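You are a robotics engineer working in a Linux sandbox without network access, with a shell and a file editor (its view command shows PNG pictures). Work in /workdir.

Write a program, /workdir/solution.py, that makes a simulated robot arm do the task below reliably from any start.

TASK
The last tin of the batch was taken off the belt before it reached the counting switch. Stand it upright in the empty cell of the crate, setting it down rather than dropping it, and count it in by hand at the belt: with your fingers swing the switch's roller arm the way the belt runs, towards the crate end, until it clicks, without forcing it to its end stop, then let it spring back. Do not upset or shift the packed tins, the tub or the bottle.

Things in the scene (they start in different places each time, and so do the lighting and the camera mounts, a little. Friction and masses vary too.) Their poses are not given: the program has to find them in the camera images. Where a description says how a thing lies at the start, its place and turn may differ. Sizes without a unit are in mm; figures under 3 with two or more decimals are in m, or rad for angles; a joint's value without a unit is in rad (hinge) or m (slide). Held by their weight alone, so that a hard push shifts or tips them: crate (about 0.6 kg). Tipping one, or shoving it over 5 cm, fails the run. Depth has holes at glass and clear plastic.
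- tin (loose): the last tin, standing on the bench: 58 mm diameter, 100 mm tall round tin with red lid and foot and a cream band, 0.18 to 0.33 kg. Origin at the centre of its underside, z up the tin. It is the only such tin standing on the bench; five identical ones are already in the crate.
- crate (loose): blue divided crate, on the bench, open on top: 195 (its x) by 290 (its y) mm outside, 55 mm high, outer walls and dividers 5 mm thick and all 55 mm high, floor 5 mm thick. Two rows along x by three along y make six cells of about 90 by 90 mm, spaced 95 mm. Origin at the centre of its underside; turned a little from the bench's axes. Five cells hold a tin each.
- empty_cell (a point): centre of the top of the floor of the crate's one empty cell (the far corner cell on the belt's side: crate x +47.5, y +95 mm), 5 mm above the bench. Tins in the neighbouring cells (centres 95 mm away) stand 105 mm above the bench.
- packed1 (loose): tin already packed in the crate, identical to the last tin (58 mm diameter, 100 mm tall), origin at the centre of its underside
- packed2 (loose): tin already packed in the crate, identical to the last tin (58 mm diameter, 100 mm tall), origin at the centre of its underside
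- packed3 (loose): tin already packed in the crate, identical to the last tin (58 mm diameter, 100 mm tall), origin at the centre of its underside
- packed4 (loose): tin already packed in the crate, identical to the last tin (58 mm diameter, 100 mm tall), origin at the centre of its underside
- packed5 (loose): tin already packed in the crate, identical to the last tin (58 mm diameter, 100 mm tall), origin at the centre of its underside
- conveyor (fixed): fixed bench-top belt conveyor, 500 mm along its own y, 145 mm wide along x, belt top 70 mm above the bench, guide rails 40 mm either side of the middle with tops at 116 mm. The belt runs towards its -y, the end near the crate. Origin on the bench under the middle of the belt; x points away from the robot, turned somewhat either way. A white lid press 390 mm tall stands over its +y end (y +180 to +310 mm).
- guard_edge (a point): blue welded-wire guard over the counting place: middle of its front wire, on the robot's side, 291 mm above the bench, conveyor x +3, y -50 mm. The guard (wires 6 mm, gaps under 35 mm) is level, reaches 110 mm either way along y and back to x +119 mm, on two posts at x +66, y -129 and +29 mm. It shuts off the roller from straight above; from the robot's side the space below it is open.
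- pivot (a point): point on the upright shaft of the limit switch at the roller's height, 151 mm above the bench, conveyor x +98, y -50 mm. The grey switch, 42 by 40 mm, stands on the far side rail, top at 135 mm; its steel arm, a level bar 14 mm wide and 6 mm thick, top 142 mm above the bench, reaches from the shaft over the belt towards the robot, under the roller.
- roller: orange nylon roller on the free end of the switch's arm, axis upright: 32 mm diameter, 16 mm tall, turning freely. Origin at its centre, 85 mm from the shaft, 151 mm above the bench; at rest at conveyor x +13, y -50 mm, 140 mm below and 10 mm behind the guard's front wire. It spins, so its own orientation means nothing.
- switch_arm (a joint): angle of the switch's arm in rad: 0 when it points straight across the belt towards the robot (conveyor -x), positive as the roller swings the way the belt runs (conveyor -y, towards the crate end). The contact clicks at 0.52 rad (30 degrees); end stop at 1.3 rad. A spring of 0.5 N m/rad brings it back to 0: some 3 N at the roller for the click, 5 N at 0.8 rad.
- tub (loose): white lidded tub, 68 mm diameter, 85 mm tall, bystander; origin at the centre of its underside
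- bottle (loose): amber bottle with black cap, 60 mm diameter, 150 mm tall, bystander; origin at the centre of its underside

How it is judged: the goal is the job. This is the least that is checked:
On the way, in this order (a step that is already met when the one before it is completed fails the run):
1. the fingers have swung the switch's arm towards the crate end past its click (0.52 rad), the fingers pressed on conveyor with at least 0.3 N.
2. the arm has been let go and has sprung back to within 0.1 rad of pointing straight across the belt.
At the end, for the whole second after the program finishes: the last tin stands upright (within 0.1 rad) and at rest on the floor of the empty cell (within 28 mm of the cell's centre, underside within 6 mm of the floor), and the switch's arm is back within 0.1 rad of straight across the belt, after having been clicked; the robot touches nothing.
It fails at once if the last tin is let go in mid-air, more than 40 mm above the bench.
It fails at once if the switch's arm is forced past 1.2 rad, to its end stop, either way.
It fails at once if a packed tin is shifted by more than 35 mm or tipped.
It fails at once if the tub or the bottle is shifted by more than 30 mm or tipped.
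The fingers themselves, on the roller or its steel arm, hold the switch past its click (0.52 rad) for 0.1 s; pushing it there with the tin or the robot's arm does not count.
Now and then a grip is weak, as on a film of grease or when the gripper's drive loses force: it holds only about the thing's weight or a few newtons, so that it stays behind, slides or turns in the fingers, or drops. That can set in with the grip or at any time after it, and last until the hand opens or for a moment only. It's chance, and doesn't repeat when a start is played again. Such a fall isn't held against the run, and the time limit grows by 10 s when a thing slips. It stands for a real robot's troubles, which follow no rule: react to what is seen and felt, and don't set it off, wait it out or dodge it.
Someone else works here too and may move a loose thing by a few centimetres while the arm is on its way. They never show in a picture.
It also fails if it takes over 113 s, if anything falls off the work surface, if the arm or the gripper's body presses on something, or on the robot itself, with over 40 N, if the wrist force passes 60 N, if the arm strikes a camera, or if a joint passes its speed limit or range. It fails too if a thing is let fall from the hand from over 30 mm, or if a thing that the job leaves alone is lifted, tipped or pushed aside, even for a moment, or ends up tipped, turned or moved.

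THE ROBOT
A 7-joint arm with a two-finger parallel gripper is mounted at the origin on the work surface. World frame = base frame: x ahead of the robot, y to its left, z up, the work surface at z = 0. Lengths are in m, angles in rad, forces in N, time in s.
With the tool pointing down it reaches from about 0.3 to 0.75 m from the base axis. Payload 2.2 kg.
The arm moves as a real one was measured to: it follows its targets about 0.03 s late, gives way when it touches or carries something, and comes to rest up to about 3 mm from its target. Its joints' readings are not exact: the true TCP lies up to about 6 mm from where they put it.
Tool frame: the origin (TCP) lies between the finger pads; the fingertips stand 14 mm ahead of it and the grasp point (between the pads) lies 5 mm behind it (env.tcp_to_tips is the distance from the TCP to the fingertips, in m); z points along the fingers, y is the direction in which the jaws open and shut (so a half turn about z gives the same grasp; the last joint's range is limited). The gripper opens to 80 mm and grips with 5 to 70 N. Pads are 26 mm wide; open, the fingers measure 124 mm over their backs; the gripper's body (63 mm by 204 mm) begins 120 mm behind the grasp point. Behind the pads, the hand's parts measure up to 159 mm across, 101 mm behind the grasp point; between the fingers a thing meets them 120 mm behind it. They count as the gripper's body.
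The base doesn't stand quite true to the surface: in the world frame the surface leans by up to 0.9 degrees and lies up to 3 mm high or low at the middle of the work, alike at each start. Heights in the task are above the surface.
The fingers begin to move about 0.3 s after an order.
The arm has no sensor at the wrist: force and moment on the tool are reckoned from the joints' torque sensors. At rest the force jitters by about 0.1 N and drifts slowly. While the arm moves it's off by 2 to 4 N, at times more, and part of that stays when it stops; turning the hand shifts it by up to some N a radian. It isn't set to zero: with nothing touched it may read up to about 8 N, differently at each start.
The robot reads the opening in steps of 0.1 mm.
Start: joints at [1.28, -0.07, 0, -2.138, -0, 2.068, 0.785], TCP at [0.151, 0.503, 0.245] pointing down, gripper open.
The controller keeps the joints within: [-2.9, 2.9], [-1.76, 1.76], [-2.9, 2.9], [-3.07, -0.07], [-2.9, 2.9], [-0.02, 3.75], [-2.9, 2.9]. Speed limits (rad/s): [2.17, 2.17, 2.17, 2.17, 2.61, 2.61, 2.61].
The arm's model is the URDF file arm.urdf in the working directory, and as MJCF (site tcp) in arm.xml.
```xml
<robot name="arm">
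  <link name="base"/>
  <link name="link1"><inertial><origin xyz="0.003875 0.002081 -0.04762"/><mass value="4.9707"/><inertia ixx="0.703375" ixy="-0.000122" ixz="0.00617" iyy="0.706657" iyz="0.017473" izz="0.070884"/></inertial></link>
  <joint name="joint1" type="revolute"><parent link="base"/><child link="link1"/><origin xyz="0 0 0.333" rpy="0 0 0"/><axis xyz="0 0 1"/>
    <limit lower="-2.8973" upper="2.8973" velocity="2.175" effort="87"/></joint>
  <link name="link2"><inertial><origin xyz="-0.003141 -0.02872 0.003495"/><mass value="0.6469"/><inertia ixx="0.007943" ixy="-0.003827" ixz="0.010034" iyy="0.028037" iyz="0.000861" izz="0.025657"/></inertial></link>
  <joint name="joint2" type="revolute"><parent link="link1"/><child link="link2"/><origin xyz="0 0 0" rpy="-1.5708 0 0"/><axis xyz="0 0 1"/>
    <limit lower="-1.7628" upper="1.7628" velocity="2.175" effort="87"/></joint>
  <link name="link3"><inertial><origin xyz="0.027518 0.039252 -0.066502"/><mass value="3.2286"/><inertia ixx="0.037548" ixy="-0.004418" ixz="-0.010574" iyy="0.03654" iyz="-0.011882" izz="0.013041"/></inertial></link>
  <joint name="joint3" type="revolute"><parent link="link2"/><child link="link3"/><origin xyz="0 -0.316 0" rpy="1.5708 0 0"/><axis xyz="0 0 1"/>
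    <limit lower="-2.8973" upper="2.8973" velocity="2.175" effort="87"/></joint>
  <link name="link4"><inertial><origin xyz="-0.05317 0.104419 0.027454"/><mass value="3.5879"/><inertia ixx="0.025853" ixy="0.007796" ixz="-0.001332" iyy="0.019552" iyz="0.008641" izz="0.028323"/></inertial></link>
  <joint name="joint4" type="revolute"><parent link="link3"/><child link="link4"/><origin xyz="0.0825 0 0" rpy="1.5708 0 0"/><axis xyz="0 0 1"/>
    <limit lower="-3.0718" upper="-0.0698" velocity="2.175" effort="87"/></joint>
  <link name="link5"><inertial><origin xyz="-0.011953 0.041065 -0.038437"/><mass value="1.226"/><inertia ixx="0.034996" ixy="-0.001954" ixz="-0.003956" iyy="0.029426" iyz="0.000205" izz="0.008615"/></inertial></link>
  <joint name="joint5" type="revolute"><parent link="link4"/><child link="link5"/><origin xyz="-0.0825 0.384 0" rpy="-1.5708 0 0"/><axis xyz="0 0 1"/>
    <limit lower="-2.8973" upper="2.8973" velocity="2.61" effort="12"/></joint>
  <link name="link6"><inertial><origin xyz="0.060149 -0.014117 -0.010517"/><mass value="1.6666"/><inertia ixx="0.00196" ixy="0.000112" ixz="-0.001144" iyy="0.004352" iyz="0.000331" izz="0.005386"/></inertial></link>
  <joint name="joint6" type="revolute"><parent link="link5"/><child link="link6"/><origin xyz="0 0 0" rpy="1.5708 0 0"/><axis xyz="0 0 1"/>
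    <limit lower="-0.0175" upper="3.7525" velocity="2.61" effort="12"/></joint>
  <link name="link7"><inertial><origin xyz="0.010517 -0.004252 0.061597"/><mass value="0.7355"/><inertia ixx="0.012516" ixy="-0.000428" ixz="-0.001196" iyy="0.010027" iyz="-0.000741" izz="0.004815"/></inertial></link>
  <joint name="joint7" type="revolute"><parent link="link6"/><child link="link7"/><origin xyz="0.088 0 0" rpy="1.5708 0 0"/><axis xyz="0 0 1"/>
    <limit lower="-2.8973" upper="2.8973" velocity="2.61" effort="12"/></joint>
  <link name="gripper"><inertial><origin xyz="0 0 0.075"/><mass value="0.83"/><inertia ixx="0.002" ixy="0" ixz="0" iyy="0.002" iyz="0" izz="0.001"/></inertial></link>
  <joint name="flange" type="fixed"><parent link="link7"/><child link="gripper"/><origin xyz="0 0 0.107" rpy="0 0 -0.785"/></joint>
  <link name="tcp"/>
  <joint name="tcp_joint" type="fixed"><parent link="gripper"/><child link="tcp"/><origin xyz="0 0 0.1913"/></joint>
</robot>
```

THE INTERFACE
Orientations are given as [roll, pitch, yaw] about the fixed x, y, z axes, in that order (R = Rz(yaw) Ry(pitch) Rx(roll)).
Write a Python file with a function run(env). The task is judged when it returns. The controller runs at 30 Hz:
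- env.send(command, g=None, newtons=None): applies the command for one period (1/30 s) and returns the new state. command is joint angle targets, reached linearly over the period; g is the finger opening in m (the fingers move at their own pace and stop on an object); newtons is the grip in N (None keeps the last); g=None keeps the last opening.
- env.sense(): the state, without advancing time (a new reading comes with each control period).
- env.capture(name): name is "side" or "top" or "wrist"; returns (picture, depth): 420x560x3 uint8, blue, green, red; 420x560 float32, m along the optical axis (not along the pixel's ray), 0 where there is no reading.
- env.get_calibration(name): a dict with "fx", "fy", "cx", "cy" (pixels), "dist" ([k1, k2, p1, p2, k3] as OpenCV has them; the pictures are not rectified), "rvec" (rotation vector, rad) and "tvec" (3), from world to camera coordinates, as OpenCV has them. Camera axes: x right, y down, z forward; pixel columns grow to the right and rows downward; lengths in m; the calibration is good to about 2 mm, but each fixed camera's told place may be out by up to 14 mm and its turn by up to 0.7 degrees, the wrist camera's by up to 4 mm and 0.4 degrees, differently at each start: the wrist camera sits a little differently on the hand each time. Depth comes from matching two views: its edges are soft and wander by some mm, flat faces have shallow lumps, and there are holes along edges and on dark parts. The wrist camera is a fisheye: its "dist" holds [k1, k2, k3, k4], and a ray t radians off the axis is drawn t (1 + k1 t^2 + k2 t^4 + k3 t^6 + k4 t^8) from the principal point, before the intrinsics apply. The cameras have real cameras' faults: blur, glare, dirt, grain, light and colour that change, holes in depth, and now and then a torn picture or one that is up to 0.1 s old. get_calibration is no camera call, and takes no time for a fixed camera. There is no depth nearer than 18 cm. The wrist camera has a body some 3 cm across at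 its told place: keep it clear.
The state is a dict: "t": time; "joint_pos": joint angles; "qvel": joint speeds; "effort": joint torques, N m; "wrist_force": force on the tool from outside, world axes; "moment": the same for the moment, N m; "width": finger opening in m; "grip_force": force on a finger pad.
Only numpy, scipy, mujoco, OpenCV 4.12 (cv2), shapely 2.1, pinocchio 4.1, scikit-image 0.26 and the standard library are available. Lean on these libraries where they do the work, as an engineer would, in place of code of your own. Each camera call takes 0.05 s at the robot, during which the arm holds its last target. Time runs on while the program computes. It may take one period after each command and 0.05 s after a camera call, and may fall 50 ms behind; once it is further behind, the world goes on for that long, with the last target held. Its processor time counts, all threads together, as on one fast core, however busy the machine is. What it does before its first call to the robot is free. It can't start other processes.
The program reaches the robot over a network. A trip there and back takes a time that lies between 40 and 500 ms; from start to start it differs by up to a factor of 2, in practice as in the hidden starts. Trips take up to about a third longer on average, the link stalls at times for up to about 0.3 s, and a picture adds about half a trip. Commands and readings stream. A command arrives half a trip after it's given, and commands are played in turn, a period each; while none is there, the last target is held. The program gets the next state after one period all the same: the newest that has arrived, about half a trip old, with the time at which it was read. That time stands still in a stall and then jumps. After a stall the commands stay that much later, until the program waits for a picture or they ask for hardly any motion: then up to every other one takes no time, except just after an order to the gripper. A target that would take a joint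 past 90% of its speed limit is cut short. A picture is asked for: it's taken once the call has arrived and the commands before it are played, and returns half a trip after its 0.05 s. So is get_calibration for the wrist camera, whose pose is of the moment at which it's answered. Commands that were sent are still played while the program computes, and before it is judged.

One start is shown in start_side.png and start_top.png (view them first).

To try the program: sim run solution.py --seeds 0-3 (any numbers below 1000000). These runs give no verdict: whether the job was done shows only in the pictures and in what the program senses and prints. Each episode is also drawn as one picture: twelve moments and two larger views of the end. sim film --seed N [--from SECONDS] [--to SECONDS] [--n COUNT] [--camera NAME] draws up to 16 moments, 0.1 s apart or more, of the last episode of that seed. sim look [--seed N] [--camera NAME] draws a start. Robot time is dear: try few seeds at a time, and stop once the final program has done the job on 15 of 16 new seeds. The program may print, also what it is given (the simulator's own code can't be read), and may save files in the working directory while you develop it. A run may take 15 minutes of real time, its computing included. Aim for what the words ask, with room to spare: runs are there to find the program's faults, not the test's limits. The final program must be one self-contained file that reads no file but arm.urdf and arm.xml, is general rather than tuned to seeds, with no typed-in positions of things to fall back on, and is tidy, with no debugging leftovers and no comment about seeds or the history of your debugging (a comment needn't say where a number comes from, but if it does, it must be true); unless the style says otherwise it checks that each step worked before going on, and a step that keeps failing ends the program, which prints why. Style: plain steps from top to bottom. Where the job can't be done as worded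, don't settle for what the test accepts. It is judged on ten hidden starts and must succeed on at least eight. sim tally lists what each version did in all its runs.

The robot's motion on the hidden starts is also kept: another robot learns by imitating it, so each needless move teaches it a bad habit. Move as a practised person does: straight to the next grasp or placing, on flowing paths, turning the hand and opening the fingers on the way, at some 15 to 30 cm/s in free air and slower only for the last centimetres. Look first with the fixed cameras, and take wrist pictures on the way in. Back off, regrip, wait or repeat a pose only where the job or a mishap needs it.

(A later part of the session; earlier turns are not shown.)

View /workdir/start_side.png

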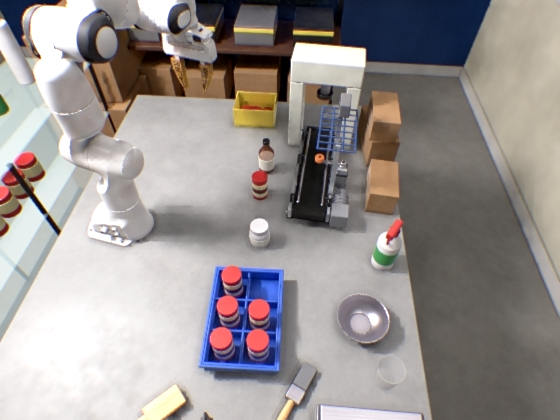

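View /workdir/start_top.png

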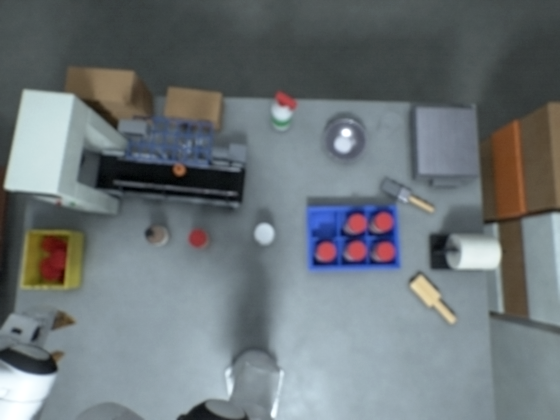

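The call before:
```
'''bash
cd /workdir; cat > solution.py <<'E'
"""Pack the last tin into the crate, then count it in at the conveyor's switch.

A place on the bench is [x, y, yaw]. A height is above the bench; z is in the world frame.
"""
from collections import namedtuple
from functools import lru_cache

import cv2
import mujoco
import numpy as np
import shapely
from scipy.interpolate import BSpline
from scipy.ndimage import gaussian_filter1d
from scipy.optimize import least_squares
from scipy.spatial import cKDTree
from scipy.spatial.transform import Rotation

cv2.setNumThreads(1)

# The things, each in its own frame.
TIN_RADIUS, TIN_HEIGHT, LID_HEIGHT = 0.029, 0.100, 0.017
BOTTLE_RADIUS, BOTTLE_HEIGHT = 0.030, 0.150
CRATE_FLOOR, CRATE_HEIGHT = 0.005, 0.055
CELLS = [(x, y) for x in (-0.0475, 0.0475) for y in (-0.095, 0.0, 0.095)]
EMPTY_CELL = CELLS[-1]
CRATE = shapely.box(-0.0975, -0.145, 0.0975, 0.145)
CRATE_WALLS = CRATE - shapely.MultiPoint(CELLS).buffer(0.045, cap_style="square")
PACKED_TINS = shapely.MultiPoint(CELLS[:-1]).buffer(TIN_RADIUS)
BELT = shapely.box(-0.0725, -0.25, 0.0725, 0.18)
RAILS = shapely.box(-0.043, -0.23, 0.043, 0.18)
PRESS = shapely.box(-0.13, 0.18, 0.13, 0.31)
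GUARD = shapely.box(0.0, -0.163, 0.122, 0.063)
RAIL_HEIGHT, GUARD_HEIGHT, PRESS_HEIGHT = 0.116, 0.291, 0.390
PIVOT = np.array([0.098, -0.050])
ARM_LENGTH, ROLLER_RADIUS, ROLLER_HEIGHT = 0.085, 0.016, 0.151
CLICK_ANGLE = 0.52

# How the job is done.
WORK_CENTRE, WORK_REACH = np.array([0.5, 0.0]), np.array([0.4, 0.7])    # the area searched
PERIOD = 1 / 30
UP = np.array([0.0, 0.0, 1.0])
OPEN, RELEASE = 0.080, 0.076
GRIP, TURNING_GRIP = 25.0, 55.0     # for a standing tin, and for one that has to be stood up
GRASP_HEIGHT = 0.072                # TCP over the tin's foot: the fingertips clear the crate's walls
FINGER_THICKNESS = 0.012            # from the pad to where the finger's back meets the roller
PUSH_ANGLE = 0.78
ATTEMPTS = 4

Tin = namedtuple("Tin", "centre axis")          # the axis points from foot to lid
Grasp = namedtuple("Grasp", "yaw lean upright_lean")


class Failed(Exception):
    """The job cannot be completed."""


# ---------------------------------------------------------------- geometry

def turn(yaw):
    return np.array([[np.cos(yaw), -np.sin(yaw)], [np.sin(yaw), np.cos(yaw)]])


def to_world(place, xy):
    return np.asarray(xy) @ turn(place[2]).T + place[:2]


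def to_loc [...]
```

```text
seed 2: ran (24.5 s, 1.07 s of it while the program computed)
  peaks (forces smoothed over 0.04 s; joint_speed as a share of its limit): {'wrist_N': 7.36, 'joint_speed': 0.52}; upsets: ['tin was moved 19 mm at 4.5 s']
  printed:
    [2.1] DBG survey [ 0.5968  0.199  -0.1146] 0.5316 [0.5456 0.7772 0.5007 0.5538 0.5641 0.4478] [ 0.0023  0.002   0.0019  0.0192 -0.0025 -0.0019]
    [2.1] DBG bottle [0.405  0.0494 0.    ] 0.6601
    [2.2] DBG grasp 0.4 0 0 0.025
    [2.2] DBG route 0.5068 0.0 0.0433 0.2446
    [5.4] DBG lid [0.4631 0.1341 0.05  ] [0.4643 0.1222 0.    ] 0.929
    [5.5] DBG grasp 0.2 0 0 0.016
    [5.5] DBG route 0.0996 0.0 0.016 0.155
    [7.9] DBG grip 0.0557 24.995
    [8.0] DBG route 0.4531 0.0026 -0.0091 0.2321
    [11.1] DBG crate [ 0.5167 -0.2672 -0.1851] [ 0.5022 -0.2715 -0.1898] 0.3621 -0.7806
    [11.1] DBG slide 0.0 3294.0
    [13.0] DBG down 0.0015 4.0928
    [13.9] DBG route 0.4795 0.0 0.0068 0.2
    [16.9] DBG packed [0.0139 0.0041] 0.7404
    [17.8] DBG switch [-0.0128 -0.0113] -0.0099 0.7528 0.0 [-3.1538 -2.1581 -3.7415]
    [17.8] DBG arc [0.2396 0.0534 0.0561 0.0545 0.0495] [0.045  0.045  0.045  0.0428 0.0341]
    [20.6] DBG switch [-0.0011  0.0054] 0.8555 0.4724 2.1709 [-5.6981  1.7493 -4.7657]
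    [23.0] DBG switch [0.0002 0.0008] 0.0171 0.7469 0.0 [-2.8317 -3.8279 -4.0079]
    [23.0] The tin is packed and counted in: the switch swung to 0.86 rad and came back.
seed 3: ran (25.07 s, 1.13 s of it while the program computed)
  peaks (forces smoothed over 0.04 s; joint_speed as a share of its limit): {'wrist_N': 7.24, 'joint_speed': 0.59}; upsets: ['tin was moved 25 mm at 3.6 s']
  printed:
    [2.0] DBG survey [0.5754 0.2297 0.1306] 0.5793 [0.5481 0.7891 0.4987 0.5491 0.6187 0.427 ] [ 0.0076 -0.0009  0.0099 -0.0006  0.0073  0.0108]
    [2.0] DBG bottle [0.395  0.0357 0.    ] 0.6572
    [2.0] DBG grasp 0.0 0 0 0.0353
    [2.0] DBG route 0.4622 0.0 0.0404 0.2443
    [5.1] DBG lid [0.4498 0.1837 0.05  ] [0.4314 0.2128 0.    ] 0.781
    [5.2] DBG grasp -0.4 0 0 0.0114
    [5.2] DBG route 0.1194 0.0 0.0114 0.1571
    [7.9] DBG grip 0.0559 24.9705
    [8.0] DBG route 0.5543 0.0003 -0.0064 0.2337
    [11.4] DBG crate [ 0.5982 -0.2354 -0.1302] [ 0.5974 -0.2282 -0.1412] 0.3554 -0.7744
    [11.4] DBG slide -0.002 3703.0
    [13.5] DBG down 0.0012 4.1023
    [14.5] DBG route 0.4751 0.0134 0.008 0.2039
    [17.6] DBG packed [ 0.0005 -0.0066] 0.6571
    [18.4] DBG switch [-0.0046  0.0087] 0.0138 0.7331 0.0 [ 1.2333 -1.1472  2.1575]
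    [18.5] DBG arc [0.2406 0.051  0.0538 0.0516 0.0457] [0.045  0.0446 0.0424 0.0387 0.0281]
    [21.2] DBG switch [-0.0025  0.0038] 0.8294 0.385 2.1511 [-1.7527  1.8828  1.8253]
    [23.5] DBG switch [-0.0004 -0.0001] -0.002 0.7358 0.0 [ 3.0117 -0.9355  0.8448]
    [23.5] The tin is packed and counted in: the switch swung to 0.83 rad and came back.
seed 4: ran (22.0 s, 0.94 s of it while the program computed)
  peaks (forces smoothed over 0.04 s; joint_speed as a share of its limit): {'wrist_N': 8.03, 'joint_speed': 0.35}
  printed:
    [1.5] DBG survey [0.5805 0.2992 0.0482] 0.56 [0.5528 0.787  0.4733 0.5597 0.6284 0.4062] [ 0.0081 -0.0145  0.001  -0.0112 -0.0045 -0.0129]
    [1.5] DBG bottle [0.465 0.14  0.   ] 0.648
    [1.6] DBG grasp -0.6 0 0 0.0345
    [1.6] DBG route 0.6895 0.0 0.045 0.2469
    [5.3] DBG lid [ 0.4965 -0.0646  0.05  ] [ 0.5037 -0.0642  0.    ] 0.9399
    [5.4] DBG grasp -0.6 0 0 0.0316
    [7.5] DBG grip 0.0559 24.9717
    [7.5] DBG route 0.2264 0.0 -0.01 0.2058
    [9.5] DBG crate [ 0.4504 -0.2982  0.1845] [ 0.4644 -0.294   0.1821] 0.3625 -0.783
    [9.5] DBG slide 0.0 3636.0
    [11.2] DBG down 0.0025 7.1353
    [12.0] DBG route 0.5534 0.0 0.0055 0.194
    [15.1] DBG packed [-0.0069  0.0082] 0.7153
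    [15.7] DBG switch [0.0077 0.0046] 0.023 0.7031 0.0 [-3.129   2.3572 -3.1692]
    [15.8] DBG arc [0.2617 0.0517 0.0543 0.0527 0.0473] [0.0365 0.0254 0.0258 0.0238 0.0158]
    [18.3] DBG switch [-0.0011  0.0047] 0.8556 0.4645 2.176 [-5.6236  6.5157 -2.2886]
    [20.6] DBG switch [0.0001 0.0006] 0.0083 0.7028 0.0 [-2.4736  3.6084 -3.9242]
    [20.6] The tin is packed and counted in: the switch swung to 0.86 rad and came back.
seed 5: ran (27.49 s, 1.1 s of it while the program computed)
  peaks (forces smoothed over 0.04 s; joint_speed as a share of its limit): {'wrist_N': 4.94, 'joint_speed': 0.56}
  printed:
    [2.3] DBG survey [0.5607 0.2563 0.176 ] 0.5493 [0.5542 0.7728 0.528  0.5621 0.4419 0.4518] [-0.0005 -0.01   -0.0078 -0.0212 -0.0082 -0.0186]
    [2.3] DBG bottle [0.45  0.015 0.   ] 0.6987
    [2.4] DBG grasp -2.0 0 0 0.0329
    [2.4] DBG route 0.3294 0.0 0.0365 0.2443
    [6.5] DBG lid [0.3898 0.3289 0.05  ] [0.3848 0.3337 0.    ] 0.9097
    [6.5] DBG grasp -2.0 0 0 0.0301
    [8.8] DBG grip 0.0557 24.9946
    [8.9] DBG route 0.6321 0.0034 -0.0127 0.256
    [13.8] DBG crate [ 0.4686 -0.2279 -0.2177] [ 0.475  -0.2265 -0.1903] 0.3508 -0.8127
    [13.8] DBG slide 0.016 3432.0
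    [15.8] DBG down -0.0001 5.5249
    [16.7] DBG route 0.4559 0.0 0.0159 0.1953
    [19.8] DBG packed [0.0009 0.0015] 0.7068
    [20.6] DBG switch [0.0061 0.006 ] 0.0258 0.685 0.0 [-0.021  -5.8788 -0.0424]
    [20.6] DBG arc [0.2718 0.0514 0.0542 0.0519 0.0459] [0.0404 0.0312 0.0308 0.0262 0.017 ]
    [23.5] DBG switch [-0.0025  0.004 ] 0.8734 0.4425 2.0926 [-5.0183 -1.9216 -2.1737]
    [25.9] DBG switch [-0.      0.0002] 0.0025 0.6814 0.0 [-2.5315 -4.5842 -0.1839]
    [25.9] The tin is packed and counted in: the switch swung to 0.87 rad and came back.
seed 6: ran (22.9 s, 1.14 s of it while the program computed)
  peaks (forces smoothed over 0.04 s; joint_speed as a share of its limit): {'wrist_N': 7.0, 'joint_speed': 0.66}
  printed:
    [1.7] DBG survey [0.5498 0.2379 0.3741] 0.5835 [0.5427 0.7924 0.4674 0.4585 0.6165 0.469 ] [ 0.0103  0.0025  0.0145 -0.0027  0.0134  0.0081]
    [1.7] DBG bottle [0.39   0.0508 0.    ] 0.589
    [1.8] DBG grasp 0.6 0 0 0.0426
    [1.8] DBG route 0.4663 0.0 0.0444 0.2467
    [4.6] DBG lid [0.4215 0.1732 0.05  ] [0.4175 0.1757 0.    ] 0.9406
    [4.7] DBG grasp 0.6 0 0 0.0426
    [6.8] DBG grip 0.0557 25.0
    [6.8] DBG route 0.4893 0.0014 -0.0061 0.2348
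    [9.9] DBG crate [ 0.6496 -0.2011 -0.0733] [ 0.6479 -0.1964 -0.0718] 0.3521 -0.7869
    [9.9] DBG slide 0.0 3646.0
    [11.7] DBG down 0.0019 6.8238
    [12.7] DBG route 0.4794 0.0218 0.0079 0.2059
    [15.8] DBG packed [-0.0028  0.0017] 0.7673
    [16.4] DBG switch [-0.0028  0.0008] 0.0385 0.6889 0.0 [ 2.3559 -0.3275  4.4566]
    [16.5] DBG arc [0.247  0.0521 0.0546 0.0514 0.0582] [0.045  0.0438 0.0394 0.0329 0.0214]
    [19.1] DBG switch [-0.0032  0.0032] 0.8535 0.3757 2.3065 [-1.7791  1.5823  5.0506]
    [21.4] DBG switch [0.0007 0.0017] 0.0225 0.701 0.0 [ 1.9521 -1.9596  3.6982]
    [21.4] The tin is packed and counted in: the switch swung to 0.85 rad and came back.
seed 7: ran (21.28 s, 0.91 s of it while the program computed)
  peaks (forces smoothed over 0.04 s; joint_speed as a share of its limit): {'wrist_N': 5.99, 'joint_speed': 0.56}
  printed:
    [1.5] DBG survey [ 0.6095  0.2947 -0.0672] 0.5758 [0.5593 0.7832 0.4621 0.5445 0.6191 0.3519] [-0.006  -0.0002 -0.0073 -0.0046 -0.0051  0.02  ]
    [1.5] DBG bottle [0.4321 0.1697 0.    ] 0.6389
    [1.5] DBG grasp -1.2 0 0 0.0387
    [1.5] DBG route 0.6509 0.0 0.045 0.2448
    [5.1] DBG lid [ 0.517  -0.0061  0.05  ] [ 0.52  -0.004  0.   ] 0.9301
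    [5.1] DBG grasp -1.2 0 0 0.0356
    [7.2] DBG grip 0.0559 24.9705
    [7.2] DBG route 0.2176 0.0 -0.0063 0.2059
    [9.2] DBG crate [ 0.533  -0.2221  0.151 ] [ 0.5375 -0.2179  0.124 ] 0.3672 -0.7584
    [9.2] DBG slide 0.002 3620.0
    [10.9] DBG down 0.0013 6.1916
    [11.7] DBG route 0.4687 0.0 0.0075 0.195
    [14.5] DBG packed [0.0018 0.0005] 0.6517
    [15.1] DBG switch [ 0.0034 -0.0007] -0.009 0.695 0.0 [-3.9144 -8.3149  0.7231]
    [15.2] DBG arc [0.2402 0.0531 0.0546 0.0538 0.0488] [0.0428 0.0362 0.0392 0.028  0.0158]
    [17.7] DBG switch [0.0013 0.0044] 0.7878 0.4218 1.9775 [-4.0172 -2.2955  0.936 ]
    [19.8] DBG switch [-0.0009  0.0001] 0.0014 0.6868 0.0 [-1.8587 -4.6469 -0.4123]
    [19.8] The tin is packed and counted in: the switch swung to 0.79 rad and came back.
seed 2 drawn, picture: /workdir/pics/film_16_2.png
seed 3 drawn, picture: /workdir/pics/film_16_3.png
seed 4 drawn, picture: /workdir/pics/film_16_4.png
seed 5 drawn, picture: /workdir/pics/film_16_5.png
seed 6 drawn, picture: /workdir/pics/film_16_6.png
seed 7 drawn, picture: /workdir/pics/film_16_7.png
6 run
```

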